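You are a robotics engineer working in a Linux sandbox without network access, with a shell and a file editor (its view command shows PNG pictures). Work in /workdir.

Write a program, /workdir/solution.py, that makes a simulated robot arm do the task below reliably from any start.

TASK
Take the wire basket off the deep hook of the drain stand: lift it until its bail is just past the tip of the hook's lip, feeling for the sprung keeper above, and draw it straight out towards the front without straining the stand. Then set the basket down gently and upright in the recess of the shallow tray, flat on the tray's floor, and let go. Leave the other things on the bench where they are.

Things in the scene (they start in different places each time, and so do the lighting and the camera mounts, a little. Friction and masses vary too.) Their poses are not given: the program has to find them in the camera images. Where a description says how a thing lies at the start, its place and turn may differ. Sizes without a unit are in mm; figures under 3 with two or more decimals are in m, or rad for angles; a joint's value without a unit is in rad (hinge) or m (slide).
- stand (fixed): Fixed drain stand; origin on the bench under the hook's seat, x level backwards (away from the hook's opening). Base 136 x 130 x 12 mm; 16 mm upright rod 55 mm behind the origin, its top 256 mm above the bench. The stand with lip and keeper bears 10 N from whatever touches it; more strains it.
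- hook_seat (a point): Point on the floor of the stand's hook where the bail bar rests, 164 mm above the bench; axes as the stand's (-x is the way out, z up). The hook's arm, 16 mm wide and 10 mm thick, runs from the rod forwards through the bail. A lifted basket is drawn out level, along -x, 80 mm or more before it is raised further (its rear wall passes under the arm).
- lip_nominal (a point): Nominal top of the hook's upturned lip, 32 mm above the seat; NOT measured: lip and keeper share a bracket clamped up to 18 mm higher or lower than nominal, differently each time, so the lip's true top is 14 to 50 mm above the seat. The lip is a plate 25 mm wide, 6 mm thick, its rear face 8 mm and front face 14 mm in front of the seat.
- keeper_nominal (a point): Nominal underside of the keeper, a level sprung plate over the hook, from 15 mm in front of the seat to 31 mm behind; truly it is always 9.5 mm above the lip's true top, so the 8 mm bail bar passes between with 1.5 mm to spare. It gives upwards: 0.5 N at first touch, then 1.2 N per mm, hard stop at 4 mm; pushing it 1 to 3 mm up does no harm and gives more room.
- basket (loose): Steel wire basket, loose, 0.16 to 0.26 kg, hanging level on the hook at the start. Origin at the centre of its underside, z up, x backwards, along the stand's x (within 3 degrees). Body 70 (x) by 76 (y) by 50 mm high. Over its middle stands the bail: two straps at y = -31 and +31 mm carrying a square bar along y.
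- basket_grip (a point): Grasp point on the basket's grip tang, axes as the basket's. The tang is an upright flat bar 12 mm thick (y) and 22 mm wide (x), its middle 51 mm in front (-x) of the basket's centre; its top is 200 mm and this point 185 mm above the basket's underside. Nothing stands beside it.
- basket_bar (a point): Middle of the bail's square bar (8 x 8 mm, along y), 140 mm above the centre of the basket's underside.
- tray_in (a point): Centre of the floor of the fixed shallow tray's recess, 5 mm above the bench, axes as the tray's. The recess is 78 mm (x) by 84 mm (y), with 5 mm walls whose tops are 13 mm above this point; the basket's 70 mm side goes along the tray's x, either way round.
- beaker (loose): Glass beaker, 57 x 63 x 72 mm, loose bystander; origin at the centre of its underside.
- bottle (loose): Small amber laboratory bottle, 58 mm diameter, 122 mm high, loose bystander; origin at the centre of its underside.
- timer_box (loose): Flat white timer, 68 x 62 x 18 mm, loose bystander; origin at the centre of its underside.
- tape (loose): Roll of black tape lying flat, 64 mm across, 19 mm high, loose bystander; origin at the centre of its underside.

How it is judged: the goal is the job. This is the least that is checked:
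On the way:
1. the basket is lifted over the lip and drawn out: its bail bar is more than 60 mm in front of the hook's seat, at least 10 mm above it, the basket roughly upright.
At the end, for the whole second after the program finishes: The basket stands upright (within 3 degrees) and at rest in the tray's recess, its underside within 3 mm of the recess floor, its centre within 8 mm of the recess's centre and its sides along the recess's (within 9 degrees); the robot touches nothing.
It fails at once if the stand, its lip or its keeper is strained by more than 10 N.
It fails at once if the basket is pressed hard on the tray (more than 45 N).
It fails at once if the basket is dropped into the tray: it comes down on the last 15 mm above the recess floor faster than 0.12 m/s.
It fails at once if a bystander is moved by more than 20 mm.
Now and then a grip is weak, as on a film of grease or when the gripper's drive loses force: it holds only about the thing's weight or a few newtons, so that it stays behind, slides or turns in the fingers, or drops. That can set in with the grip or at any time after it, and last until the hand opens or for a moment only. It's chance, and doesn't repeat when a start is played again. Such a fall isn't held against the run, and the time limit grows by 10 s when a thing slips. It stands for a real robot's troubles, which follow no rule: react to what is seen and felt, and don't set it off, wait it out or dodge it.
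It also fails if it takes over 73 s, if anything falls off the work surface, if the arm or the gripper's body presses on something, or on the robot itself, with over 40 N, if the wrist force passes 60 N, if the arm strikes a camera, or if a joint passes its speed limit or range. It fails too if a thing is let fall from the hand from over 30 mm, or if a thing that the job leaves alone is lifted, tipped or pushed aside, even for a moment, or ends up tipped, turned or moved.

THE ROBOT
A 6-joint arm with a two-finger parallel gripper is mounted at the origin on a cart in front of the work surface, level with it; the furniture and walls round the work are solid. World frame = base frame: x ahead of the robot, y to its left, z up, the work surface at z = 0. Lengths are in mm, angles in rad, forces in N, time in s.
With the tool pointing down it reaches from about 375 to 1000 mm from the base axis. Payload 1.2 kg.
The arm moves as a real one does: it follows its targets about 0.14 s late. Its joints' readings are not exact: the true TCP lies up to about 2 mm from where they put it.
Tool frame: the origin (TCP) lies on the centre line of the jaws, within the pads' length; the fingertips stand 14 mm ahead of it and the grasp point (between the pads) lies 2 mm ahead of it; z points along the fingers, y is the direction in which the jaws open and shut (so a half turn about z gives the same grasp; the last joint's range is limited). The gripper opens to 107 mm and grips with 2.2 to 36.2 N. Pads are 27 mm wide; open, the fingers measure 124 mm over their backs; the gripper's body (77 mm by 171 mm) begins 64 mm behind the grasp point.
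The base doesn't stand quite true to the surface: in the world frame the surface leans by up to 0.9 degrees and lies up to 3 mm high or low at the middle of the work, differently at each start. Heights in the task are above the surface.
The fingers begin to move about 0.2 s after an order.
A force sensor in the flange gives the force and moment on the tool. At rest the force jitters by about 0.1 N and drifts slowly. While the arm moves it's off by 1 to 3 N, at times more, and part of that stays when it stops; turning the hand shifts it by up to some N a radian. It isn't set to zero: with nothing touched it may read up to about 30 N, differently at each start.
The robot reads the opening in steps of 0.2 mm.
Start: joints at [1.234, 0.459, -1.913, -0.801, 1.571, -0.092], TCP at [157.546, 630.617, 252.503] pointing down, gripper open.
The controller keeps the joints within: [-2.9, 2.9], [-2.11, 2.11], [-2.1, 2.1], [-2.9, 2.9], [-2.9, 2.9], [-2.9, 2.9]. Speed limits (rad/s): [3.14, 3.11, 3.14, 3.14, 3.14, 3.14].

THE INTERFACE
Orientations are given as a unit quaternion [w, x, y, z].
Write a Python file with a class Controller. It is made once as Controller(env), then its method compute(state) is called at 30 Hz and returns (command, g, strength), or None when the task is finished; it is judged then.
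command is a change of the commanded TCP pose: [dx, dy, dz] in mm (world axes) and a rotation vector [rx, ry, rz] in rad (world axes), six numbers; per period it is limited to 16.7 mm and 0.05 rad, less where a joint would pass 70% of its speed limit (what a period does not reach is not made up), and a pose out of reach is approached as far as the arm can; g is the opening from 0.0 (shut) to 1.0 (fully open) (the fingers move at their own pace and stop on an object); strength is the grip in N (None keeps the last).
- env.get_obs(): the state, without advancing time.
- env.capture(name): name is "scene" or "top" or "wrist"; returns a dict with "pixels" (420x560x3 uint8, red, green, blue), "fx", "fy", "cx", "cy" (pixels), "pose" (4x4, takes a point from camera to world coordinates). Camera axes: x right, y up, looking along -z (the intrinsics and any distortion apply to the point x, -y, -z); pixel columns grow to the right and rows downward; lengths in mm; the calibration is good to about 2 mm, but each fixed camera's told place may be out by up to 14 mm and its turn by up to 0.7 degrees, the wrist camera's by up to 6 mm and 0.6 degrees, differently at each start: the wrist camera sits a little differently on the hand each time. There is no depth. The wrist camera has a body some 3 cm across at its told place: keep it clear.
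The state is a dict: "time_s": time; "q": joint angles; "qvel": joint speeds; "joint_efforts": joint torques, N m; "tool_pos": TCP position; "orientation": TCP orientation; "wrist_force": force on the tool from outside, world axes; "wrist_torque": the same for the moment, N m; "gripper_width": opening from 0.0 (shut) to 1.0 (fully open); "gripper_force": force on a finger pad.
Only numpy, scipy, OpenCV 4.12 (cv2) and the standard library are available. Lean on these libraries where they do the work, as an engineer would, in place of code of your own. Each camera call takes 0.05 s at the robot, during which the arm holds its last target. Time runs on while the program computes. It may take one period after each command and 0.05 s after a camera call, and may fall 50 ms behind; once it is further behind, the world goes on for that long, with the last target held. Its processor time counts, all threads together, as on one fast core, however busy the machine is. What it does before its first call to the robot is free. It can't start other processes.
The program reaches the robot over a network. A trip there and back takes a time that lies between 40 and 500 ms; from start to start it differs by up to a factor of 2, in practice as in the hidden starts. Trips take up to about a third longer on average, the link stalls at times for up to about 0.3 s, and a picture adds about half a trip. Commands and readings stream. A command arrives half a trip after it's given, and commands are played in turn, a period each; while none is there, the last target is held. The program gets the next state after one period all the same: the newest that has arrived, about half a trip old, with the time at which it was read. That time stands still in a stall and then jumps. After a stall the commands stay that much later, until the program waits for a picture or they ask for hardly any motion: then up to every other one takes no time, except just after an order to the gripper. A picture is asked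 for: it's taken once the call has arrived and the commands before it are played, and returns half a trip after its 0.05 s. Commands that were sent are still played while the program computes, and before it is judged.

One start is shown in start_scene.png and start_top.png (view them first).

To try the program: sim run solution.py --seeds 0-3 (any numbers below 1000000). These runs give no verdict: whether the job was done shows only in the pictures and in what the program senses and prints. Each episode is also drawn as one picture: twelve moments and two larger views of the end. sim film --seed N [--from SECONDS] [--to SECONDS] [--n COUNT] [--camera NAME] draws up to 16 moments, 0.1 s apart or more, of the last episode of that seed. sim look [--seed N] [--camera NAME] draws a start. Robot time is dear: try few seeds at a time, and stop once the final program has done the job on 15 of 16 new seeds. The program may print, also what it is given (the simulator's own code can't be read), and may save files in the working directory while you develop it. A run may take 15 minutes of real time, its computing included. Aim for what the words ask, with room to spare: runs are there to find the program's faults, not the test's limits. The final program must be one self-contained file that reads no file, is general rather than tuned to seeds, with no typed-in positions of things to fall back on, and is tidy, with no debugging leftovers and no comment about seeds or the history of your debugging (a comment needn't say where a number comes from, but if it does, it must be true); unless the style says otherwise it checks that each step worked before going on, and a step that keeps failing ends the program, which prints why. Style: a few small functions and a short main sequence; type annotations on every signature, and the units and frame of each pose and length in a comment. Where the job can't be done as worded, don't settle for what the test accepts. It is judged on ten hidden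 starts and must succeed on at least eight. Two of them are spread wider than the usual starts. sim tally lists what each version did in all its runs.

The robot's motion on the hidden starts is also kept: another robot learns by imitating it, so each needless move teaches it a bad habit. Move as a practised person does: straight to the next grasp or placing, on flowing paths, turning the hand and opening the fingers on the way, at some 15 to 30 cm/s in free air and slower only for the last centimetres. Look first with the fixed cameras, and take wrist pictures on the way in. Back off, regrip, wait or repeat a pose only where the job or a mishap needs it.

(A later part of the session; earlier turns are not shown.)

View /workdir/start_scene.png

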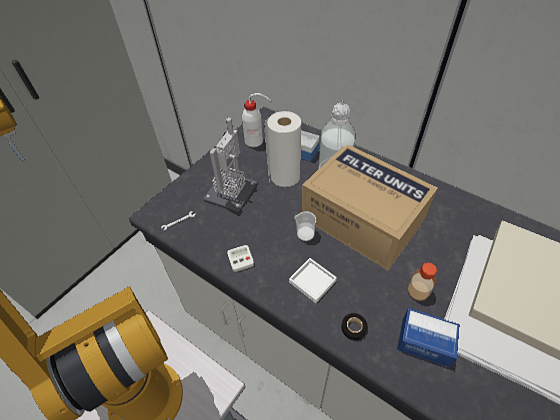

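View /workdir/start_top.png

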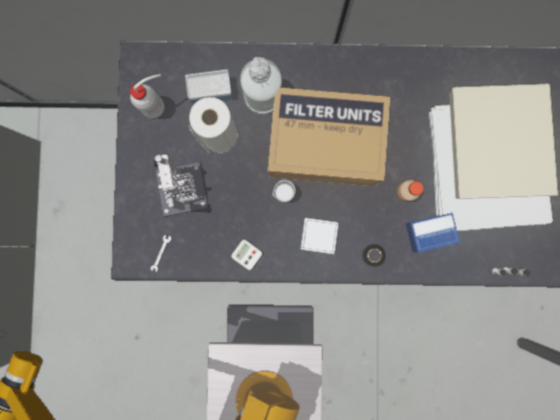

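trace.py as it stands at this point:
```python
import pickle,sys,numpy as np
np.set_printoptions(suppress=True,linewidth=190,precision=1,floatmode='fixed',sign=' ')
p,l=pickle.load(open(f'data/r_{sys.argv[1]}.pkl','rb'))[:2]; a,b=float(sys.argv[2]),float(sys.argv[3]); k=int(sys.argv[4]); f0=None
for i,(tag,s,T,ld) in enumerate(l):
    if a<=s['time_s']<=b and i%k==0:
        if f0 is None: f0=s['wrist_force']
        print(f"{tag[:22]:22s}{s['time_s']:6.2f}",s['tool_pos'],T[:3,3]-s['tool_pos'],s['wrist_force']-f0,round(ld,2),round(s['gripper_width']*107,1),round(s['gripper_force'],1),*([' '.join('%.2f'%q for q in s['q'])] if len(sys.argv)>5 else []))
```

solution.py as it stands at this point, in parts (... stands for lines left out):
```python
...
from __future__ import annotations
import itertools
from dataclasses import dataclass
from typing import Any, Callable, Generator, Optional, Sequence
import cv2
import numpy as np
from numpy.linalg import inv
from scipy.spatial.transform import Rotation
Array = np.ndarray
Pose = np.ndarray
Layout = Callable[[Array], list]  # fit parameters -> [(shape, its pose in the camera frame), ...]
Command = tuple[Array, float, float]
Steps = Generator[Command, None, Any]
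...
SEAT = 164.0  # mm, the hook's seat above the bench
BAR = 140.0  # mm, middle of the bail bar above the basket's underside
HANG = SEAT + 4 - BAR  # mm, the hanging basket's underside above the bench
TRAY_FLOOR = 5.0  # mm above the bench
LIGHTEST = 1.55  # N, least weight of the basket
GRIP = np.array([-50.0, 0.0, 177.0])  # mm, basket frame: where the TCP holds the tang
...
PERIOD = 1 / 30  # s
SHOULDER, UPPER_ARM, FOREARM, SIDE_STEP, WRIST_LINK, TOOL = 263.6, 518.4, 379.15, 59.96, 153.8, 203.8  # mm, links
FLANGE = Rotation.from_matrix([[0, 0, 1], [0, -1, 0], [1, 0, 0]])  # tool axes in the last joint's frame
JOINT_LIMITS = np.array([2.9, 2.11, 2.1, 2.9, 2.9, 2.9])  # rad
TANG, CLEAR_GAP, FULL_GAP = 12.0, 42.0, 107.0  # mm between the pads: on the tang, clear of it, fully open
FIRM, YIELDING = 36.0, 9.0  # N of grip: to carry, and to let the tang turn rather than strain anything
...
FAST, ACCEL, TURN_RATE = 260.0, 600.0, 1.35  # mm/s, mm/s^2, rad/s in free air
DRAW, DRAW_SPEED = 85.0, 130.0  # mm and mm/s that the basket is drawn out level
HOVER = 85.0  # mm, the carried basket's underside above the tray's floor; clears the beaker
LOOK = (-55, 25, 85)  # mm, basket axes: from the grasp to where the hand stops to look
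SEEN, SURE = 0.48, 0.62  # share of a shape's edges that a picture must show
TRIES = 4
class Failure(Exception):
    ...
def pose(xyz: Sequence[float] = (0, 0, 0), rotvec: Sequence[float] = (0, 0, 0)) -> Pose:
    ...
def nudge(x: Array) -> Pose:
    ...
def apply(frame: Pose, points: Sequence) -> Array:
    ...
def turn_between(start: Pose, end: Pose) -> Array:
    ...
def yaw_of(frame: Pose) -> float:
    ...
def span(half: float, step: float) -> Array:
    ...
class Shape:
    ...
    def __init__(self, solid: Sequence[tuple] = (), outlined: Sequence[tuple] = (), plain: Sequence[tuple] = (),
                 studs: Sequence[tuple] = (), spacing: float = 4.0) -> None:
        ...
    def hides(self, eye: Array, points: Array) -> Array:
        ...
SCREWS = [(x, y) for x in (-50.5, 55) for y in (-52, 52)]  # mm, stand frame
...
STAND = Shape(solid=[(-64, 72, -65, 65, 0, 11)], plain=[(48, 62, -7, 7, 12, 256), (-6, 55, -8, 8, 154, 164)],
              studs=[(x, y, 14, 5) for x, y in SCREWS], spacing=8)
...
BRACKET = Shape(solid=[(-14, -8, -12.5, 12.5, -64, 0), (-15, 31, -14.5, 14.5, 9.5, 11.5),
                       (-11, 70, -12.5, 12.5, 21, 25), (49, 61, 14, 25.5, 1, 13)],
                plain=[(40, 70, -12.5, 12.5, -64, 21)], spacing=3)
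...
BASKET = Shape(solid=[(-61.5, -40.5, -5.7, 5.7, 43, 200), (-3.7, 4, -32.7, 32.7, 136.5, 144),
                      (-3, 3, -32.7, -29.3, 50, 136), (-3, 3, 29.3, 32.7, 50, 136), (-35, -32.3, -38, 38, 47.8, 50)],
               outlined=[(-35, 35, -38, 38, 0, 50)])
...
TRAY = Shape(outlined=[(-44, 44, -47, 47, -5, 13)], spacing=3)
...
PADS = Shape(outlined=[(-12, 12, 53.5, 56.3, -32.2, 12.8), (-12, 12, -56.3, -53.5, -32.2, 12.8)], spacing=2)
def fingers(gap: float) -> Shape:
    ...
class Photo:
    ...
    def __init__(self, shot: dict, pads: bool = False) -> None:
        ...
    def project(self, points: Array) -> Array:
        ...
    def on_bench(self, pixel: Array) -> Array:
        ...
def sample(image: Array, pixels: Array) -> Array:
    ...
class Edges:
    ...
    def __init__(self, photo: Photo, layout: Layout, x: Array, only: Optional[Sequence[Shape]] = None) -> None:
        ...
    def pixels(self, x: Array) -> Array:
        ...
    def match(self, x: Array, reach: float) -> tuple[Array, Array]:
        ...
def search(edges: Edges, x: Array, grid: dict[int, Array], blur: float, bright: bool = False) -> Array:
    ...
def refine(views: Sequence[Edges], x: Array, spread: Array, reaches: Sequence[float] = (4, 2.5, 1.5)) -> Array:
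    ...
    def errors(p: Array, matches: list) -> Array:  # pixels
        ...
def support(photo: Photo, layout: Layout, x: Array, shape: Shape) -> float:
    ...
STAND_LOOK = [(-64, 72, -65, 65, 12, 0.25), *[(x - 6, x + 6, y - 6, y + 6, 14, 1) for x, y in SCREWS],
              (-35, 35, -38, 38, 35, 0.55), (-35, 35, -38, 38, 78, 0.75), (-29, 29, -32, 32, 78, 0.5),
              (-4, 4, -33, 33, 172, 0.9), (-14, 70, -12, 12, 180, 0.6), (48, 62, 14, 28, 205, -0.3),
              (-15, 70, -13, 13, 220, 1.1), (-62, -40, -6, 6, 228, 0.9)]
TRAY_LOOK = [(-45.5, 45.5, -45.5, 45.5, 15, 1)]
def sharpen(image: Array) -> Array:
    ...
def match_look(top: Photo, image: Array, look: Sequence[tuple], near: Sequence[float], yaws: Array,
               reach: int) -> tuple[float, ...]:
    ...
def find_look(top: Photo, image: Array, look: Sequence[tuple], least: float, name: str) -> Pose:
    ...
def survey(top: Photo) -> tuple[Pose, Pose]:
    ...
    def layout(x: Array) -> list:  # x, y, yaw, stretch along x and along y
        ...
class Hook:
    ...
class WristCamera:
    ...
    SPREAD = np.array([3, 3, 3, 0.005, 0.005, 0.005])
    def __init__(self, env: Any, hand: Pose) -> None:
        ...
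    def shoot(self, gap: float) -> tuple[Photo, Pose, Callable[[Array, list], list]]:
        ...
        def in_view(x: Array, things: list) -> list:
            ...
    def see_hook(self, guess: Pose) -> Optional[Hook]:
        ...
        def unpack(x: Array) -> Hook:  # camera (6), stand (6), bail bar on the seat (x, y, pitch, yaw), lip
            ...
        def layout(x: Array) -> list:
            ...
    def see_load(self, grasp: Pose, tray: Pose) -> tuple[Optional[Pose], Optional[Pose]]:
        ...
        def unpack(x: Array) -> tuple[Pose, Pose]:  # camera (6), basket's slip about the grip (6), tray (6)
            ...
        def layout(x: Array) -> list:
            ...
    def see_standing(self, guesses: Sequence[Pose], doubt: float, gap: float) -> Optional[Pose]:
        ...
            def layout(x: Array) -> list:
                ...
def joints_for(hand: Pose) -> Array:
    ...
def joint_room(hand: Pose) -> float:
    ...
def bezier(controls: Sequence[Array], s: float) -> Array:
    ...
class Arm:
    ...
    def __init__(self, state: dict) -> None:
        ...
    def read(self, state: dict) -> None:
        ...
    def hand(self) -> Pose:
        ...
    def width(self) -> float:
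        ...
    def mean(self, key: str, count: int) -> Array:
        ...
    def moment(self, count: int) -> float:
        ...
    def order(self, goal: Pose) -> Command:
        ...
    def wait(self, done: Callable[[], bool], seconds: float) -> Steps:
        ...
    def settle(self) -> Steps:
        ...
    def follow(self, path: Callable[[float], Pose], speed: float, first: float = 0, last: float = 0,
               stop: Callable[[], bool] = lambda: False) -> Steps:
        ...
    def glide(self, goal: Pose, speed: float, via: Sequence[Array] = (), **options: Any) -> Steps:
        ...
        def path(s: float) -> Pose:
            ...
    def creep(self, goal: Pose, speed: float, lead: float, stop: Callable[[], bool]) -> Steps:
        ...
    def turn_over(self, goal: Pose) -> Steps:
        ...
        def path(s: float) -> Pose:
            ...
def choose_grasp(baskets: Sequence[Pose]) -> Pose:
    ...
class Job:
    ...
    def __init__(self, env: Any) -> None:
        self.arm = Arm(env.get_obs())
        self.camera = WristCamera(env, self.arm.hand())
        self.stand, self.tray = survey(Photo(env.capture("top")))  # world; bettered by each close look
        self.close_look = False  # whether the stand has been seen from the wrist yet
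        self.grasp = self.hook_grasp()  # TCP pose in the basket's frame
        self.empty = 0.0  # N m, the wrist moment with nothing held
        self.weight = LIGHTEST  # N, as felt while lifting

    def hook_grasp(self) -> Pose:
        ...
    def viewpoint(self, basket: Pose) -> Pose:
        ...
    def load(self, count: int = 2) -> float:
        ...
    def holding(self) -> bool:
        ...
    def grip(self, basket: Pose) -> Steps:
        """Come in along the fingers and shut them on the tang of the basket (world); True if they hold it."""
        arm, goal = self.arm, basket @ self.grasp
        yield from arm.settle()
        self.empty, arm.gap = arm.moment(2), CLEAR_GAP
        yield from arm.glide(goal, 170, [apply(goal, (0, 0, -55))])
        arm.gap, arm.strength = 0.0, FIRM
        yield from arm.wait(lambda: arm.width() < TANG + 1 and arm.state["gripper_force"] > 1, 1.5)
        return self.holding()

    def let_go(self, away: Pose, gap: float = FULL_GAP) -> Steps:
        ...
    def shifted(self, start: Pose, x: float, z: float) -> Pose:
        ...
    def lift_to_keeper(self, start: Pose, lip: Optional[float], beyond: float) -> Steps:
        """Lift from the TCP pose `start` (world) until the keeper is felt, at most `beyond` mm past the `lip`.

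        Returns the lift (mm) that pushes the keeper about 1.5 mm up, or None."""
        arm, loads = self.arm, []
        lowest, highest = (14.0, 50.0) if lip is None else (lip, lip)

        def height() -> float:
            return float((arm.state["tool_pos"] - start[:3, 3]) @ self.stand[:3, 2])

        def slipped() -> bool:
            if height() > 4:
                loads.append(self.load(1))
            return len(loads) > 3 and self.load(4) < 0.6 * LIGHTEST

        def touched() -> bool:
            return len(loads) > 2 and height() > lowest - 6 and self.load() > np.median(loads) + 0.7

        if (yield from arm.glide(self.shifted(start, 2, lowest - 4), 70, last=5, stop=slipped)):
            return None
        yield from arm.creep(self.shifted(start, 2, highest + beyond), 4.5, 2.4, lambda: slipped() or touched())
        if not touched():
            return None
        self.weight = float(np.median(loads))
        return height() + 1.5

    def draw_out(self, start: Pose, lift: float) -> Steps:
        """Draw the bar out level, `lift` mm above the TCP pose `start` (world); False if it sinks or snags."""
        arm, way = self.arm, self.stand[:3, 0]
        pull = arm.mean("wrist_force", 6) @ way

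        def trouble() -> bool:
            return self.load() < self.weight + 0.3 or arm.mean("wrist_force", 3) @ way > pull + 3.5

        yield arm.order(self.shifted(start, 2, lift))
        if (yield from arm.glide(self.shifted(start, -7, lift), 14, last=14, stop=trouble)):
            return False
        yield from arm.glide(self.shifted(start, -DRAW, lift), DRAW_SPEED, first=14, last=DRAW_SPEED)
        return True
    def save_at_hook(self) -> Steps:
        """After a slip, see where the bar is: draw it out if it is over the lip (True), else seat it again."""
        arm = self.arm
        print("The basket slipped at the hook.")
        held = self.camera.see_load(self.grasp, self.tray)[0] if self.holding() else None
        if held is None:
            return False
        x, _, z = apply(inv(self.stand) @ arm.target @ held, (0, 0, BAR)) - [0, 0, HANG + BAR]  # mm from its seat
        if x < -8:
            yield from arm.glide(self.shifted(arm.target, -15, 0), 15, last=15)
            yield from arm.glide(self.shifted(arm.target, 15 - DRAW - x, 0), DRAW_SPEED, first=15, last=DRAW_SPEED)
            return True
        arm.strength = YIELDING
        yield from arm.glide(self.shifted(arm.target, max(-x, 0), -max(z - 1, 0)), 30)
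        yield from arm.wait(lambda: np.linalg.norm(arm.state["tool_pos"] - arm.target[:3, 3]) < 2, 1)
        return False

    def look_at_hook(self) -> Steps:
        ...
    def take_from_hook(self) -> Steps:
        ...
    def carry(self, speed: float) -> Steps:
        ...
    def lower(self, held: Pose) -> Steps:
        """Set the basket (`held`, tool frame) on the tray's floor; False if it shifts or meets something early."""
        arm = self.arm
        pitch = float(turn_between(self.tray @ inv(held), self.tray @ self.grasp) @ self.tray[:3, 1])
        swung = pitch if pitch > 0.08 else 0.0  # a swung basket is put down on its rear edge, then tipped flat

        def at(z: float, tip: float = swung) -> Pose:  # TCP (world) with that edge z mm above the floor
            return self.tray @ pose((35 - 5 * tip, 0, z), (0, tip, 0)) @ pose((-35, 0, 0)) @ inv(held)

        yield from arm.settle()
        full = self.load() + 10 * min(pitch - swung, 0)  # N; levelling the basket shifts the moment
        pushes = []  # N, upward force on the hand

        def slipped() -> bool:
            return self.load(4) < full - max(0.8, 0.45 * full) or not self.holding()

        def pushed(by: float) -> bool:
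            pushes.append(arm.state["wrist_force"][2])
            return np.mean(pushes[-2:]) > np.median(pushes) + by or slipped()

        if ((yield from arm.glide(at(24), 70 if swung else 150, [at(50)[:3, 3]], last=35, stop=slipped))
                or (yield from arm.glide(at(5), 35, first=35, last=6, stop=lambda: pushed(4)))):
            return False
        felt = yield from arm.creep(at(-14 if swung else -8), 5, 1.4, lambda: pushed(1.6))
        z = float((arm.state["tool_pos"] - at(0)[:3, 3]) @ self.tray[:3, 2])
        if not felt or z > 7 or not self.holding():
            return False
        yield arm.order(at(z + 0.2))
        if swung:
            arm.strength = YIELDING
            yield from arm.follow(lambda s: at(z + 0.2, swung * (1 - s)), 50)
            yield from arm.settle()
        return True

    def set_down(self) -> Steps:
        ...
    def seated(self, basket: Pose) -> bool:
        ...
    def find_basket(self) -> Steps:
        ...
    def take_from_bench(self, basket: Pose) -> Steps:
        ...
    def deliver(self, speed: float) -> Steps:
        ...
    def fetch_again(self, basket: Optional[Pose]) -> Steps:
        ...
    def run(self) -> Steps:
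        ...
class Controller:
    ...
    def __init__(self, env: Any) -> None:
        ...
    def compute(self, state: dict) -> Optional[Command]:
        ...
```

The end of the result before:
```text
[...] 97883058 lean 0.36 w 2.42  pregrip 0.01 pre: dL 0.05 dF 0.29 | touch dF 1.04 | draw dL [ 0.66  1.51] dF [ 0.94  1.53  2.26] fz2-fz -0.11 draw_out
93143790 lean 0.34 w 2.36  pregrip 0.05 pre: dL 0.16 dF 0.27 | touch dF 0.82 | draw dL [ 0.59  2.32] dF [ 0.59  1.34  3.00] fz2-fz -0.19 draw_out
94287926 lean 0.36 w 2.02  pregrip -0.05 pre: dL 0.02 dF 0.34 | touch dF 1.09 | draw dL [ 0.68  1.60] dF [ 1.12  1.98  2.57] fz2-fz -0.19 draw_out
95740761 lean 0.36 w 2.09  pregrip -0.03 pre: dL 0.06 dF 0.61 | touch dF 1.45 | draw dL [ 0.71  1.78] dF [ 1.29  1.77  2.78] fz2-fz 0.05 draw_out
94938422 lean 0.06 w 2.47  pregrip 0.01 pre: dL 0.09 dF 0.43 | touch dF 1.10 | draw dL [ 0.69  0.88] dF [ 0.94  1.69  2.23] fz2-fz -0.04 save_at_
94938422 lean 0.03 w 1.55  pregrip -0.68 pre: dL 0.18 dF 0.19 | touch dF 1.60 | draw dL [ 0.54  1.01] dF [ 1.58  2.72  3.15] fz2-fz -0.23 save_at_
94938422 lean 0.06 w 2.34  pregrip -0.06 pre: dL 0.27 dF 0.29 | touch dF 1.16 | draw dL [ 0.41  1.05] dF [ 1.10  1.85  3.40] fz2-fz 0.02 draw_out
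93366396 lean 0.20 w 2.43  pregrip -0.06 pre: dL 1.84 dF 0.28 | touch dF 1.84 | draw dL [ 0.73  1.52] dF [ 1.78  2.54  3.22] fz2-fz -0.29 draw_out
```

```bash
cd /workdir && python3 trace.py 93366396 4.9 9.5 1 | cut -c1-130; python3 - <<'E'
import pickle,numpy as np
np.set_printoptions(suppress=True,precision=1)
for id in '91700265','89755896':
    l=pickle.load(open(f'/workdir/data/r_{id}.pkl','rb'))[1]
    i=[k for k,a in enumerate(l) if a[0].startswith('save_at')][0]
    print(id)
    for a in l[i-22:i+3]: print(a[0][:20],round(a[1]['time_s'],2),a[1]['wrist_force']-l[i-22][1]['wrist_force'],round(a[3],2),round(a[1]['gripper_force'],1))
E
```

```text
grip/follow             4.92 [ 486.7  270.6  269.6] [ 20.0 -11.9 -41.5] [ 0.0  0.0  0.0] -0.07 65.3 0.0
grip/follow             4.95 [ 489.6  268.4  265.2] [ 18.6 -10.1 -41.8] [ 1.6 -0.3 -0.4] -0.11 58.2 0.0
grip/follow             4.98 [ 492.3  266.4  260.6] [ 17.0  -8.3 -41.4] [ 1.3 -0.9  0.6] -0.14 51.2 0.0
grip/follow             5.02 [ 495.0  264.6  255.9] [ 15.3  -6.5 -40.3] [ 0.6  0.1  0.3] -0.11 46.5 0.0
grip/follow             5.05 [ 497.4  262.9  251.0] [ 13.5  -4.9 -38.6] [ 0.1 -0.1  0.6] -0.13 44.4 0.0
grip/follow             5.08 [ 499.8  261.5  246.1] [ 11.7  -3.5 -36.1] [-0.8  0.9  1.5] -0.17 43.2 0.0
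grip/follow             5.12 [ 502.0  260.3  241.0] [ 10.0  -2.3 -33.0] [-0.6  0.1  0.9] -0.14 42.5 0.0
grip/follow             5.15 [ 504.0  259.3  236.0] [  8.3  -1.2 -29.3] [ 0.2  0.1  1.3] -0.1 42.3 0.0
grip/follow             5.18 [ 505.7  258.6  231.0] [  6.6  -0.5 -24.7] [-0.1  0.7  1.3] -0.12 42.2 0.0
grip/wait               5.22 [ 507.2  258.0  226.3] [  5.1   0.1 -20.0] [ 0.5  0.4  1.7] -0.16 42.0 0.0
grip/wait               5.25 [ 508.5  257.7  222.0] [  3.8   0.4 -15.7] [ 0.7  0.4  1.3] -0.14 42.0 0.0
grip/wait               5.28 [ 509.5  257.5  218.1] [  2.8   0.6 -11.7] [ 0.2  0.9  0.6] -0.13 42.0 0.0
grip/wait               5.32 [ 510.3  257.4  214.7] [ 2.0  0.7 -8.3] [ 0.1  0.9  1.3] -0.08 42.0 0.0
grip/wait               5.35 [ 511.0  257.4  211.8] [ 1.3  0.7 -5.5] [-0.6  0.5  0.4] -0.07 42.0 0.0
grip/wait               5.38 [ 511.4  257.4  209.6] [ 0.9  0.7 -3.3] [-0.3  0.1  0.4] -0.06 42.0 0.0
grip/wait               5.42 [ 511.8  257.5  208.0] [ 0.5  0.6 -1.7] [ 0.2 -0.0  1.0] -0.04 42.0 0.0
grip/wait               5.45 [ 512.0  257.6  207.1] [ 0.3  0.5 -0.7] [-0.1  0.3  0.7] -0.05 42.0 0.0
grip/wait               5.48 [ 512.2  257.6  206.6] [ 0.1  0.5 -0.3] [ 0.0 -0.1  1.1] 0.01 42.0 0.0
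grip/wait               5.52 [ 512.3  257.7  206.4] [ 0.0  0.4 -0.1] [ 0.1 -0.3  0.6] 0.01 42.0 0.0
grip/wait               5.55 [ 512.4  257.8  206.4] [-0.1  0.3 -0.0] [ 0.0  0.2  1.0] -0.04 41.7 0.0
grip/wait               5.58 [ 512.5  257.8  206.3] [-0.2  0.3 -0.0] [ 0.1  0.1  1.4] -0.05 38.5 0.0
grip/wait               5.62 [ 512.5  257.8  206.3] [-0.2  0.3  0.0] [-0.0  0.1  0.9] -0.03 33.5 0.0
grip/wait               5.65 [ 512.6  257.8  206.3] [-0.3  0.3  0.0] [ 0.0  0.1  0.9] -0.05 27.4 0.0
grip/wait               5.68 [ 512.6  257.8  206.2] [-0.3  0.3  0.1] [-0.0  0.2  1.0] -0.1 20.9 0.0
grip/wait               5.72 [ 512.6  257.8  206.2] [-0.3  0.3  0.1] [-0.0  0.3  1.2] -0.06 14.1 0.0
lift_to_keeper/follow   5.75 [ 512.6  257.8  206.2] [-0.2  0.3  0.7] [-0.1  0.6  1.3] -0.17 11.9 36.0
lift_to_keeper/follow   5.78 [ 512.6  257.8  206.2] [-0.0  0.4  2.1] [ 0.0  0.5  1.7] -0.27 11.9 36.0
lift_to_keeper/follow   5.82 [ 512.6  257.8  206.2] [ 0.2  0.4  4.0] [-0.3  0.1  1.6] -0.11 11.9 36.0
lift_to_keeper/follow   5.85 [ 512.6  257.8  206.2] [ 0.6  0.4  6.4] [-0.4  0.5  1.4] 0.02 11.9 36.0
lift_to_keeper/follow   5.88 [ 512.6  257.8  206.2] [ 0.9  0.5  8.7] [-0.4  0.6  1.7] 0.06 11.9 36.0
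lift_to_keeper/follow   5.92 [ 512.6  257.8  206.2] [  1.2   0.5  11.0] [-0.6  0.6  1.8] 0.17 11.9 36.0
lift_to_keeper/follow   5.95 [ 512.6  257.7  206.2] [  1.5   0.6  12.9] [-0.3  0.0  1.3] 0.35 11.9 20.2
lift_to_keeper/follow   5.98 [ 512.6  257.7  206.2] [  1.6   0.7  14.2] [ 0.2  0.5  1.1] 0.09 12.1 9.0
lift_to_keeper/follow   6.02 [ 512.6  257.7  206.4] [  1.7   0.7  14.3] [ 0.4  0.6 -0.0] -0.29 12.1 7.3
lift_to_keeper/creep    6.05 [ 512.6  257.6  207.2] [  1.6   0.8  13.5] [ 0.4  0.5 -0.2] -0.28 12.1 6.9
lift_to_keeper/creep    6.08 [ 512.8  257.6  208.4] [  1.5   0.8  12.3] [ 0.9  0.7  0.0] -0.15 12.1 6.9
lift_to_keeper/creep    6.12 [ 513.0  257.5  210.1] [  1.3   0.8  10.6] [-1.1 -0.7 -2.3] 4.27 11.9 36.0
lift_to_keeper/creep    6.15 [ 513.2  257.5  212.0] [ 1.1  0.9  8.7] [ 1.2  0.0 -1.3] 4.26 11.9 36.0
lift_to_keeper/creep    6.18 [ 513.6  257.6  214.0] [ 0.7  0.8  6.7] [-0.7 -0.4 -2.1] 1.6 11.9 36.0
lift_to_keeper/creep    6.22 [ 514.0  257.6  215.9] [ 0.3  0.8  4.8] [-0.3  0.4 -1.7] 2.67 11.9 36.0
lift_to_keeper/creep    6.25 [ 514.3  257.7  217.4] [ 0.0  0.7  3.3] [-0.1  0.2 -1.4] 1.94 11.9 36.0
lift_to_keeper/creep    6.28 [ 514.5  257.7  218.6] [-0.2  0.7  2.3] [-0.5 -0.3 -1.5] 2.07 11.9 36.0
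lift_to_keeper/creep    6.32 [ 514.6  257.7  219.3] [-0.3  0.6  1.7] [-0.5  0.2 -1.9] 2.23 11.9 36.0
lift_to_keeper/creep    6.35 [ 514.6  257.8  219.7] [-0.3  0.6  1.4] [-0.1 -0.0 -1.5] 2.16 11.9 36.0
lift_to_keeper/creep    6.38 [ 514.6  257.7  219.9] [-0.3  0.6  1.4] [-0.3 -0.4 -1.8] 2.28 11.9 36.0
lift_to_keeper/creep    6.42 [ 514.6  257.7  220.0] [-0.3  0.6  1.5] [-0.2 -0.1 -2.1] 2.4 11.9 36.0
lift_to_keeper/creep    6.45 [ 514.6  257.7  220.0] [-0.3  0.6  1.5] [ 0.1  0.1 -2.0] 2.45 11.9 36.0
lift_to_keeper/creep    6.48 [ 514.6  257.7  220.1] [-0.3  0.6  1.6] [-0.2  0.1 -1.9] 2.47 11.9 36.0
lift_to_keeper/creep    6.52 [ 514.6  257.7  220.2] [-0.3  0.6  1.7] [-0.1 -0.1 -2.1] 2.46 11.9 36.0
lift_to_keeper/creep    6.55 [ 514.6  257.7  220.2] [-0.3  0.6  1.8] [ 0.0  0.1 -2.4] 2.44 11.9 36.0
lift_to_keeper/creep    6.58 [ 514.6  257.7  220.3] [-0.3  0.6  1.9] [-0.3 -0.0 -2.2] 2.42 11.9 36.0
lift_to_keeper/creep    6.62 [ 514.6  257.7  220.4] [-0.3  0.6  2.0] [ 0.2 -0.0 -2.2] 2.44 11.9 36.0
lift_to_keeper/creep    6.65 [ 514.6  257.7  220.5] [-0.3  0.6  2.0] [-0.2 -0.1 -2.3] 2.43 11.9 36.0
lift_to_keeper/creep    6.68 [ 514.6  257.7  220.7] [-0.3  0.6  2.0] [ 0.0  0.1 -2.2] 2.42 11.9 36.0
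lift_to_keeper/creep    6.72 [ 514.6  257.8  220.8] [-0.3  0.6  2.0] [-0.1  0.3 -2.2] 2.38 11.9 36.0
lift_to_keeper/creep    6.75 [ 514.6  257.8  221.0] [-0.3  0.6  1.9] [-0.3  0.3 -2.1] 2.36 11.9 36.0
lift_to_keeper/creep    6.78 [ 514.6  257.8  221.2] [-0.4  0.6  1.9] [-0.0  0.3 -2.2] 2.39 11.9 36.0
lift_to_keeper/creep    6.82 [ 514.6  257.8  221.4] [-0.4  0.6  1.8] [ 0.3  0.3 -2.1] 2.4 11.9 36.0
lift_to_keeper/creep    6.85 [ 514.6  257.8  221.6] [-0.4  0.6  1.8] [-0.0  0.7 -1.9] 2.41 11.9 36.0
lift_to_keeper/creep    6.88 [ 514.7  257.8  221.8] [-0.4  0.6  1.8] [-0.1  0.3 -1.8] 2.42 11.9 36.0
lift_to_keeper/creep    6.92 [ 514.7  257.8  221.9] [-0.4  0.6  1.8] [ 0.0  0.5 -2.0] 2.43 11.9 36.0
lift_to_keeper/creep    6.95 [ 514.7  257.8  222.1] [-0.4  0.6  1.7] [-0.3  0.4 -2.0] 2.42 11.9 36.0
lift_to_keeper/creep    6.98 [ 514.7  257.8  222.3] [-0.4  0.6  1.7] [-0.1  0.6 -2.1] 2.4 11.9 36.0
lift_to_keeper/creep    7.02 [ 514.7  257.8  222.4] [-0.4  0.6  1.7] [ 0.0  0.3 -2.4] 2.41 11.9 36.0
lift_to_keeper/creep    7.05 [ 514.7  257.8  222.6] [-0.4  0.6  1.7] [-0.2 -0.0 -1.8] 2.43 11.9 36.0
lift_to_keeper/creep    7.08 [ 514.7  257.8  222.7] [-0.4  0.6  1.7] [ 0.0  0.4 -2.3] 2.45 11.9 36.0
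lift_to_keeper/creep    7.12 [ 514.7  257.8  222.9] [-0.4  0.6  1.7] [-0.1  0.3 -2.2] 2.43 11.9 36.0
lift_to_keeper/creep    7.15 [ 514.7  257.8  223.0] [-0.4  0.6  1.7] [ 0.0  0.3 -2.1] 2.41 11.9 36.0
lift_to_keeper/creep    7.18 [ 514.7  257.8  223.2] [-0.4  0.6  1.7] [-0.1  0.2 -2.2] 2.43 11.9 36.0
lift_to_keeper/creep    7.22 [ 514.7  257.8  223.3] [-0.4  0.6  1.7] [-0.3  0.1 -2.0] 2.44 11.9 36.0
lift_to_keeper/creep    7.25 [ 514.7  257.8  223.5] [-0.4  0.6  1.7] [ 0.1  0.1 -2.2] 2.46 11.9 36.0
lift_to_keeper/creep    7.28 [ 514.7  257.8  223.6] [-0.4  0.6  1.7] [-0.0  0.3 -2.0] 2.44 11.9 36.0
lift_to_keeper/creep    7.32 [ 514.7  257.8  223.8] [-0.4  0.6  1.7] [ 0.3  0.5 -2.1] 2.44 11.9 36.0
lift_to_keeper/creep    7.35 [ 514.7  257.8  223.9] [-0.4  0.6  1.7] [ 0.5  0.3 -2.1] 2.47 11.9 36.0
lift_to_keeper/creep    7.38 [ 514.7  257.8  224.1] [-0.4  0.6  1.7] [ 0.2  0.6 -2.4] 2.46 11.9 36.0
lift_to_keeper/creep    7.42 [ 514.7  257.8  224.2] [-0.4  0.6  1.7] [ 0.5  0.4 -2.4] 2.41 11.9 36.0
lift_to_keeper/creep    7.45 [ 514.7  257.8  224.4] [-0.4  0.6  1.7] [ 0.3 -0.0 -2.5] 2.43 11.9 36.0
lift_to_keeper/creep    7.48 [ 514.7  257.8  224.5] [-0.4  0.6  1.7] [ 0.2  0.1 -2.3] 2.47 11.9 36.0
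lift_to_keeper/creep    7.52 [ 514.7  257.8  224.7] [-0.4  0.6  1.7] [ 0.2  0.1 -2.1] 2.47 11.9 36.0
lift_to_keeper/creep    7.55 [ 514.7  257.8  224.8] [-0.4  0.6  1.7] [ 0.3  0.4 -2.4] 2.45 11.9 36.0
lift_to_keeper/creep    7.58 [ 514.7  257.8  225.0] [-0.4  0.6  1.7] [ 0.3  0.4 -2.1] 2.41 11.9 36.0
lift_to_keeper/creep    7.62 [ 514.7  257.8  225.1] [-0.4  0.6  1.7] [ 0.4  0.7 -2.3] 2.41 11.9 36.0
lift_to_keeper/creep    7.65 [ 514.7  257.8  225.3] [-0.4  0.6  1.7] [ 0.4  0.3 -1.9] 2.4 11.9 36.0
lift_to_keeper/creep    7.68 [ 514.7  257.8  225.4] [-0.4  0.6  1.7] [ 0.1  0.4 -2.0] 2.39 11.9 36.0
lift_to_keeper/creep    7.72 [ 514.7  257.8  225.6] [-0.4  0.6  1.7] [ 0.0  0.0 -2.3] 2.42 11.9 36.0
lift_to_keeper/creep    7.75 [ 514.7  257.8  225.7] [-0.4  0.6  1.7] [ 0.3  0.2 -2.1] 2.42 11.9 36.0
lift_to_keeper/creep    7.78 [ 514.7  257.8  225.9] [-0.4  0.6  1.7] [ 0.4  0.1 -2.3] 2.39 11.9 36.0
lift_to_keeper/creep    7.82 [ 514.7  257.8  226.0] [-0.4  0.6  1.7] [ 0.2  0.5 -2.1] 2.43 11.9 36.0
lift_to_keeper/creep    7.85 [ 514.7  257.8  226.2] [-0.4  0.6  1.7] [-0.1  0.3 -2.3] 2.51 11.9 36.0
lift_to_keeper/creep    7.88 [ 514.7  257.8  226.3] [-0.4  0.6  1.8] [ 0.1  0.1 -2.4] 2.83 11.9 36.0
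lift_to_keeper/creep    7.92 [ 514.7  257.8  226.4] [-0.4  0.6  1.8] [ 0.4  0.6 -2.9] 2.99 11.9 36.0
lift_to_keeper/creep    7.95 [ 514.7  257.8  226.5] [-0.4  0.6  1.8] [ 0.3  0.4 -3.2] 2.86 11.9 36.0
lift_to_keeper/creep    7.98 [ 514.7  257.8  226.6] [-0.4  0.6  1.9] [ 0.4  0.1 -3.1] 2.92 11.9 36.0
lift_to_keeper/creep    8.02 [ 514.7  257.8  226.8] [-0.4  0.6  1.9] [ 0.2  0.6 -3.7] 2.95 11.9 36.0
lift_to_keeper/creep    8.05 [ 514.7  257.8  226.9] [-0.4  0.6  1.9] [ 0.4  0.6 -3.6] 2.99 11.9 36.0
lift_to_keeper/creep    8.08 [ 514.7  257.8  227.0] [-0.4  0.6  1.9] [ 0.2  0.6 -3.8] 3.08 11.9 36.0
lift_to_keeper/creep    8.12 [ 514.7  257.8  227.2] [-0.4  0.6  1.9] [ 0.4  0.9 -3.7] 3.12 11.9 36.0
take_from_hook/draw_ou  8.15 [ 514.7  257.8  227.3] [-0.4  0.6  1.5] [ 0.4  1.0 -4.2] 3.19 11.9 36.0
draw_out/follow         8.18 [ 514.7  257.8  227.5] [-0.8  0.5  1.4] [ 0.4  0.6 -4.3] 3.28 11.9 36.0
draw_out/follow         8.22 [ 514.7  257.8  227.6] [-1.3  0.4  1.2] [ 0.4  0.6 -4.4] 3.29 11.9 36.0
draw_out/follow         8.25 [ 514.7  257.8  227.7] [-1.8  0.3  1.1] [ 0.8  0.9 -4.7] 3.32 11.9 36.0
draw_out/follow         8.28 [ 514.7  257.8  227.9] [-2.2  0.2  0.9] [ 0.7  0.4 -4.4] 3.41 11.9 36.0
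draw_out/follow         8.32 [ 514.7  257.8  228.0] [-2.7  0.2  0.8] [ 0.5  0.5 -4.9] 3.49 11.9 36.0
draw_out/follow         8.35 [ 514.7  257.8  228.1] [-3.1  0.1  0.7] [ 1.0  0.6 -5.0] 3.57 11.9 36.0
draw_out/follow         8.38 [ 514.7  257.8  228.2] [-3.6 -0.0  0.6] [ 0.6  0.5 -5.2] 3.81 11.9 36.0
draw_out/follow         8.42 [ 514.6  257.8  228.3] [-4.0 -0.1  0.5] [ 0.9  0.9 -5.4] 3.78 11.9 36.0
draw_out/follow         8.45 [ 514.5  257.7  228.4] [-4.3 -0.1  0.4] [ 1.2  0.9 -5.0] 3.52 11.9 36.0
draw_out/follow         8.48 [ 514.1  257.6  228.4] [-4.4 -0.0  0.4] [ 0.5  0.7 -5.0] 3.72 11.9 36.0
draw_out/follow         8.52 [ 513.7  257.4  228.4] [-4.5  0.0  0.4] [ 0.7  0.9 -5.1] 3.85 11.9 36.0
draw_out/follow         8.55 [ 513.4  257.3  228.4] [-4.6  0.1  0.4] [ 0.7  0.7 -5.0] 3.75 11.9 36.0
draw_out/follow         8.58 [ 512.9  257.1  228.4] [-4.6  0.2  0.4] [ 0.9  0.8 -4.7] 3.83 11.9 36.0
draw_out/follow         8.62 [ 512.5  257.0  228.5] [-4.6  0.2  0.4] [ 0.7  0.8 -5.0] 3.94 11.9 36.0
draw_out/follow         8.65 [ 512.0  256.9  228.5] [-4.6  0.2  0.3] [ 1.1  0.6 -4.7] 3.87 11.9 36.0
draw_out/follow         8.68 [ 511.5  256.8  228.5] [-4.6  0.2  0.3] [ 1.0  0.0 -4.6] 3.84 11.9 36.0
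draw_out/follow         8.72 [ 511.1  256.7  228.5] [-4.6  0.2  0.3] [ 0.9  0.0 -4.8] 3.84 11.9 36.0
draw_out/follow         8.75 [ 510.6  256.7  228.5] [-4.6  0.2  0.3] [ 1.0 -0.0 -5.2] 3.85 11.9 36.0
draw_out/follow         8.78 [ 510.1  256.6  228.5] [-4.5  0.1  0.3] [ 0.9  0.2 -5.5] 3.95 11.9 36.0
draw_out/follow         8.82 [ 509.6  256.6  228.5] [-4.2  0.1  0.3] [ 0.7  0.1 -5.5] 3.95 11.9 36.0
draw_out/follow         8.85 [ 509.1  256.5  228.5] [-4.8 -0.0  0.3] [ 0.9  0.3 -5.5] 3.92 11.9 36.0
draw_out/follow         8.88 [ 508.7  256.5  228.5] [-6.1 -0.3  0.3] [ 1.3  0.4 -5.5] 3.91 11.9 36.0
draw_out/follow         8.92 [ 508.2  256.4  228.5] [-8.1 -0.7  0.3] [ 1.0  0.9 -5.1] 3.83 11.9 36.0
draw_out/follow         8.95 [ 507.7  256.4  228.5] [-10.7  -1.2   0.3] [ 1.3  1.0 -5.1] 3.78 11.9 36.0
draw_out/follow         8.98 [ 507.2  256.3  228.5] [-13.9  -1.8   0.4] [ 1.2  0.5 -4.8] 3.82 11.9 36.0
draw_out/follow         9.02 [ 506.8  256.3  228.5] [-17.7  -2.5   0.3] [ 1.2  0.5 -4.9] 3.9 11.9 36.0
draw_out/follow         9.05 [ 506.3  256.2  228.4] [-21.5  -3.2   0.4] [ 0.9  0.2 -5.4] 3.79 11.9 36.0
draw_out/follow         9.08 [ 505.7  256.1  228.3] [-25.2  -3.9   0.5] [ 1.5  0.6 -4.8] 3.43 11.9 36.0
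draw_out/follow         9.12 [ 504.6  255.9  228.2] [-28.4  -4.5   0.7] [ 1.8  0.7 -5.0] 3.07 11.9 36.0
draw_out/follow         9.15 [ 503.1  255.6  228.0] [-31.1  -4.9   0.8] [ 1.6  0.8 -5.2] 2.77 11.9 36.0
draw_out/follow         9.18 [ 500.9  255.2  227.8] [-33.2  -5.3   1.0] [ 1.6  0.5 -4.8] 2.73 11.9 36.0
draw_out/follow         9.22 [ 498.2  254.6  227.7] [-34.7  -5.6   1.1] [ 2.1  0.7 -5.3] 2.88 11.9 36.0
draw_out/follow         9.25 [ 494.9  254.0  227.8] [-35.7  -5.7   1.1] [ 1.4  0.2 -4.7] 3.14 11.9 36.0
draw_out/follow         9.28 [ 491.2  253.3  228.0] [-36.3  -5.8   0.9] [ 1.3  0.1 -1.3] 2.07 11.9 36.0
draw_out/follow         9.32 [ 487.4  252.7  228.3] [-36.7  -5.9   0.5] [ 0.7  1.0 -2.4] 1.92 11.9 36.0
draw_out/follow         9.35 [ 483.4  252.0  228.6] [-37.0  -6.1   0.2] [-0.4  1.1 -1.9] 2.45 11.9 36.0
draw_out/follow         9.38 [ 479.4  251.3  228.9] [-37.2  -6.1  -0.1] [ 0.1  0.8 -2.0] 2.06 11.9 36.0
draw_out/follow         9.42 [ 475.2  250.6  229.1] [-37.3  -6.2  -0.3] [ 0.3  1.0 -2.4] 2.35 11.9 36.0
draw_out/follow         9.45 [ 471.0  249.8  229.2] [-37.4  -6.2  -0.4] [ 1.1  1.0 -1.3] 2.36 11.9 36.0
draw_out/follow         9.48 [ 466.8  249.1  229.3] [-37.5  -6.2  -0.5] [ 0.8  0.6 -1.6] 2.36 11.9 36.0
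91700265
lift_to_keeper/creep 7.41 [0. 0. 0.] 2.14 36.0
lift_to_keeper/creep 7.44 [-0.4  0.1  0.3] 2.15 36.0
lift_to_keeper/creep 7.47 [0.  0.2 0.2] 2.19 36.0
lift_to_keeper/creep 7.51 [ 0.1 -0.1  0.3] 2.21 36.0
lift_to_keeper/creep 7.54 [-0.1 -0.5 -0.1] 2.22 36.0
lift_to_keeper/creep 7.58 [ 0.3 -0.2  0.1] 2.23 36.0
lift_to_keeper/creep 7.61 [-0.1  0.  -0.2] 2.23 36.0
lift_to_keeper/creep 7.64 [-0.1  0.1 -0.1] 2.19 36.0
lift_to_keeper/creep 7.67 [-0.1 -0.2  0.2] 2.18 36.0
lift_to_keeper/creep 7.71 [0.  0.3 0.1] 2.23 36.0
lift_to_keeper/creep 7.74 [ 0.2 -0.2 -0. ] 2.24 36.0
lift_to_keeper/creep 7.78 [-0.1 -0.2 -0.9] 2.62 36.0
lift_to_keeper/creep 7.81 [ 0.2 -0.1 -0.8] 2.84 36.0
lift_to_keeper/creep 7.84 [ 0.2 -0.1 -0.8] 2.79 36.0
take_from_hook/draw_ 7.88 [ 0.4 -0.2 -1. ] 2.94 36.0
draw_out/follow 7.91 [ 0.3 -0.4 -1.2] 2.98 36.0
draw_out/follow 7.94 [ 0.2 -0.3 -1.1] 3.06 36.0
draw_out/follow 7.97 [ 0.3 -0.5 -1.5] 3.13 36.0
draw_out/follow 8.01 [ 0.3 -0.3 -1.7] 3.21 36.0
draw_out/follow 8.04 [ 0.4 -0.4 -1.6] 3.34 36.0
draw_out/follow 8.07 [ 0.6 -0.2 -1.8] 3.43 36.0
draw_out/follow 8.11 [ 0.1  0.  -2. ] 3.62 36.0
save_at_hook/follow 8.14 [ 1.   0.8 -0.1] 1.83 29.7
save_at_hook/follow 8.41 [ 0.2 -0.2  0.2] 1.03 36.0
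save_at_hook/follow 8.44 [ 0.7 -0.1  0.1] 2.2 36.0
89755896
lift_to_keeper/creep 6.15 [0. 0. 0.] 2.08 36.0
lift_to_keeper/creep 6.18 [ 0.2  0.1 -0.1] 2.18 36.0
lift_to_keeper/creep 6.22 [ 0.  -0.   0.1] 2.21 36.0
lift_to_keeper/creep 6.25 [ 0.4 -0.2  0.3] 2.17 36.0
lift_to_keeper/creep 6.28 [ 0.1 -0.  -0.1] 2.11 36.0
lift_to_keeper/creep 6.32 [ 0.1 -0.1  0.4] 2.11 36.0
lift_to_keeper/creep 6.35 [0.1 0.  0.5] 2.11 36.0
lift_to_keeper/creep 6.38 [ 0.1 -0.   0.2] 2.12 36.0
lift_to_keeper/creep 6.42 [0.2 0.1 0.2] 2.13 36.0
lift_to_keeper/creep 6.45 [ 0.4 -0.   0.2] 2.15 36.0
lift_to_keeper/creep 6.48 [0.1 0.2 0.3] 2.14 36.0
lift_to_keeper/creep 6.52 [-0.1  0.1  0.5] 2.1 36.0
lift_to_keeper/creep 6.55 [-0.1  0.3  0.8] 2.12 36.0
lift_to_keeper/creep 6.58 [-0.1  0.2  0.6] 2.11 36.0
lift_to_keeper/creep 6.62 [ 0.2 -0.   0.5] 2.09 36.0
lift_to_keeper/creep 6.65 [ 0.2 -0.2  0.3] 2.12 36.0
lift_to_keeper/creep 6.68 [ 0.6 -0.1  0.4] 2.14 36.0
lift_to_keeper/creep 6.72 [ 0.5  0.3 -0.7] 2.54 36.0
take_from_hook/draw_ 6.75 [ 0.4  0.1 -0.5] 2.84 36.0
draw_out/follow 6.78 [ 0.6  0.1 -0.7] 2.73 36.0
draw_out/follow 6.82 [ 0.5  0.3 -0.6] 2.81 36.0
draw_out/follow 6.85 [ 0.4  0.3 -0.8] 2.92 36.0
save_at_hook/follow 6.88 [ 1.1  0.9 -0.7] 1.43 2.3
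save_at_hook/follow 7.09 [2.  0.1 0.1] -0.85 2.2
save_at_hook/follow 7.12 [ 1.8 -0.2  0.1] -1.73 2.2
```

```bash
cd /workdir && cp solution.py sol_v_eval1.py.bak && python3 - <<'E'
s=open('solution.py').read()
def rep(a,b):
    global s
    assert s.count(a)==1,a
    s=s.replace(a,b)
rep("""        self.weight = LIGHTEST  # N, as felt while lifting
""","""        self.weight = LIGHTEST  # N, as felt in the moment while lifting
        self.upward = 0.0  # N, the wrist force along world z while lifting
""")
rep("""        self.empty, arm.gap = arm.moment(2), CLEAR_GAP
        yield from arm.glide(goal, 170, [apply(goal, (0, 0, -55))])
        arm.gap, arm.strength = 0.0, FIRM
        yield from arm.wait(lambda: arm.width() < TANG + 1""","""        arm.gap = CLEAR_GAP
        yield from arm.glide(goal, 170, [apply(goal, (0, 0, -55))])
        arm.gap, arm.strength = 0.0, FIRM
        yield from arm.wait(lambda: arm.width() < CLEAR_GAP - 10, 1.5)
        self.empty = arm.moment(4)
        yield from arm.wait(lambda: arm.width() < TANG + 1""")
rep("""        self.weight = float(np.median(loads))
""","""        self.weight = float(np.median(loads))
        self.upward = float(np.median([state["wrist_force"][2] for state in arm.history[-len(loads):]]))
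""")
rep("""        def trouble() -> bool:
            return self.load() < self.weight + 0.3 or arm.mean("wrist_force", 3) @ way > pull + 3.5
""","""        def trouble() -> bool:  # the keeper's friction can cancel its push in the moment, but not in the force
            sunk = self.load() < self.weight + 0.3 and arm.mean("wrist_force", 2)[2] > self.upward - 0.8
            return sunk or arm.mean("wrist_force", 3) @ way > pull + 3.5
""")
rep("""        arm.strength = YIELDING
        yield from arm.glide(self.shifted(arm.target, max(-x, 0), -max(z - 1, 0)), 30)
""","""        yield from arm.glide(self.shifted(arm.target, max(-x, 0), 0), 20)  # back from the lip before going down
        arm.strength = YIELDING
        yield from arm.glide(self.shifted(arm.target, 0, -max(z - 1, 0)), 30)
""")
open('solution.py','w').write(s)
E
python3 - <<'E'
import sys; sys.path.insert(0,'/workdir')
import pickle,numpy as np
from solution import *
l=pickle.load(open('/workdir/data/r_93366396.pkl','rb'))[1]
F=np.array([a[1]['wrist_force'] for a in l]); d=np.linalg.norm(F-np.median(F[170:175],axis=0),axis=1)
for i in np.argsort(-d)[:4]: print(l[i][0],round(l[i][1]['time_s'],2),d[i].round(1))
for st in [(468,178),(440,150),(430,120),(420,200),(620,300),(640,150)]:
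  for sy in (-.4,0,.4,.7):
    row=[]
    for tr,ty in [((424,-130),0),((385,-90),.4),((385,-90),-.5),((580,-230),.3)]:
        h=pose((*st,HANG),(0,0,sy)); t=pose((*tr,5),(0,0,ty))
        B=[h@pose(LOOK),h@pose((20,0,0)),h@pose((-DRAW-20,0,30)),t@pose((-10,0,0)),t@pose((0,0,HOVER))]
        try: g=choose_grasp(B); row.append('%.2f/%.2f'%(np.arcsin(g[0,2]),min(joint_room(b@g) for b in B)))
        except Failure: row.append('FAIL')
    print(st,sy,row)
E
```

```text
let_go/wait 14.36 11.7
let_go/wait 14.39 11.6
let_go/wait 14.43 11.5
let_go/wait 14.46 11.5
(468, 178) -0.4 ['0.28/0.11', '0.12/0.09', '0.05/0.09', '0.35/0.25']
(468, 178) 0 ['0.28/0.10', '0.12/0.09', '0.05/0.09', '0.28/0.10']
(468, 178) 0.4 ['0.20/0.08', '0.12/0.09', '0.05/0.09', '0.20/0.08']
(468, 178) 0.7 ['0.28/0.09', '0.12/0.09', '0.05/0.09', '0.28/0.09']
(440, 150) -0.4 ['0.28/0.11', '0.12/0.09', '0.05/0.09', '0.35/0.15']
(440, 150) 0 ['0.05/0.09', '0.05/0.09', '0.05/0.09', '0.05/0.09']
(440, 150) 0.4 ['0.00/0.08', '0.00/0.08', '0.00/0.08', '0.00/0.08']
(440, 150) 0.7 ['0.05/0.10', '0.05/0.10', '0.05/0.09', '0.05/0.10']
(430, 120) -0.4 ['0.28/0.09', '0.12/0.09', '0.05/0.09', '0.28/0.09']
(430, 120) 0 ['0.00/0.05', '0.00/0.05', '0.00/0.05', '0.00/0.05']
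(430, 120) 0.4 ['0.00/0.03', '0.00/0.03', '0.00/0.03', '0.00/0.03']
(430, 120) 0.7 ['0.00/0.08', '0.00/0.08', '0.00/0.08', '0.00/0.08']
(420, 200) -0.4 ['0.28/0.11', '0.12/0.09', '0.05/0.09', '0.35/0.21']
(420, 200) 0 ['0.12/0.10', '0.12/0.09', '0.05/0.09', '0.12/0.10']
(420, 200) 0.4 ['0.00/0.08', '0.00/0.08', '0.00/0.08', '0.00/0.08']
(420, 200) 0.7 ['0.00/0.10', '0.00/0.10', '0.00/0.10', '0.00/0.10']
(620, 300) -0.4 ['0.28/0.11', '0.20/0.06', '0.12/0.03', '0.35/0.20']
(620, 300) 0 ['0.28/0.11', '0.12/0.09', '0.05/0.09', '0.35/0.41']
(620, 300) 0.4 ['0.28/0.11', '0.12/0.09', '0.05/0.09', '0.35/0.42']
(620, 300) 0.7 ['0.28/0.11', '0.12/0.09', '0.05/0.09', '0.35/0.42']
(640, 150) -0.4 ['0.28/0.11', '0.12/0.09', '0.05/0.09', '0.35/0.39']
(640, 150) 0 ['0.28/0.11', '0.12/0.09', '0.05/0.09', '0.35/0.42']
(640, 150) 0.4 ['0.28/0.11', '0.12/0.09', '0.05/0.09', '0.35/0.42']
(640, 150) 0.7 ['0.28/0.11', '0.12/0.09', '0.05/0.09', '0.35/0.42']
```

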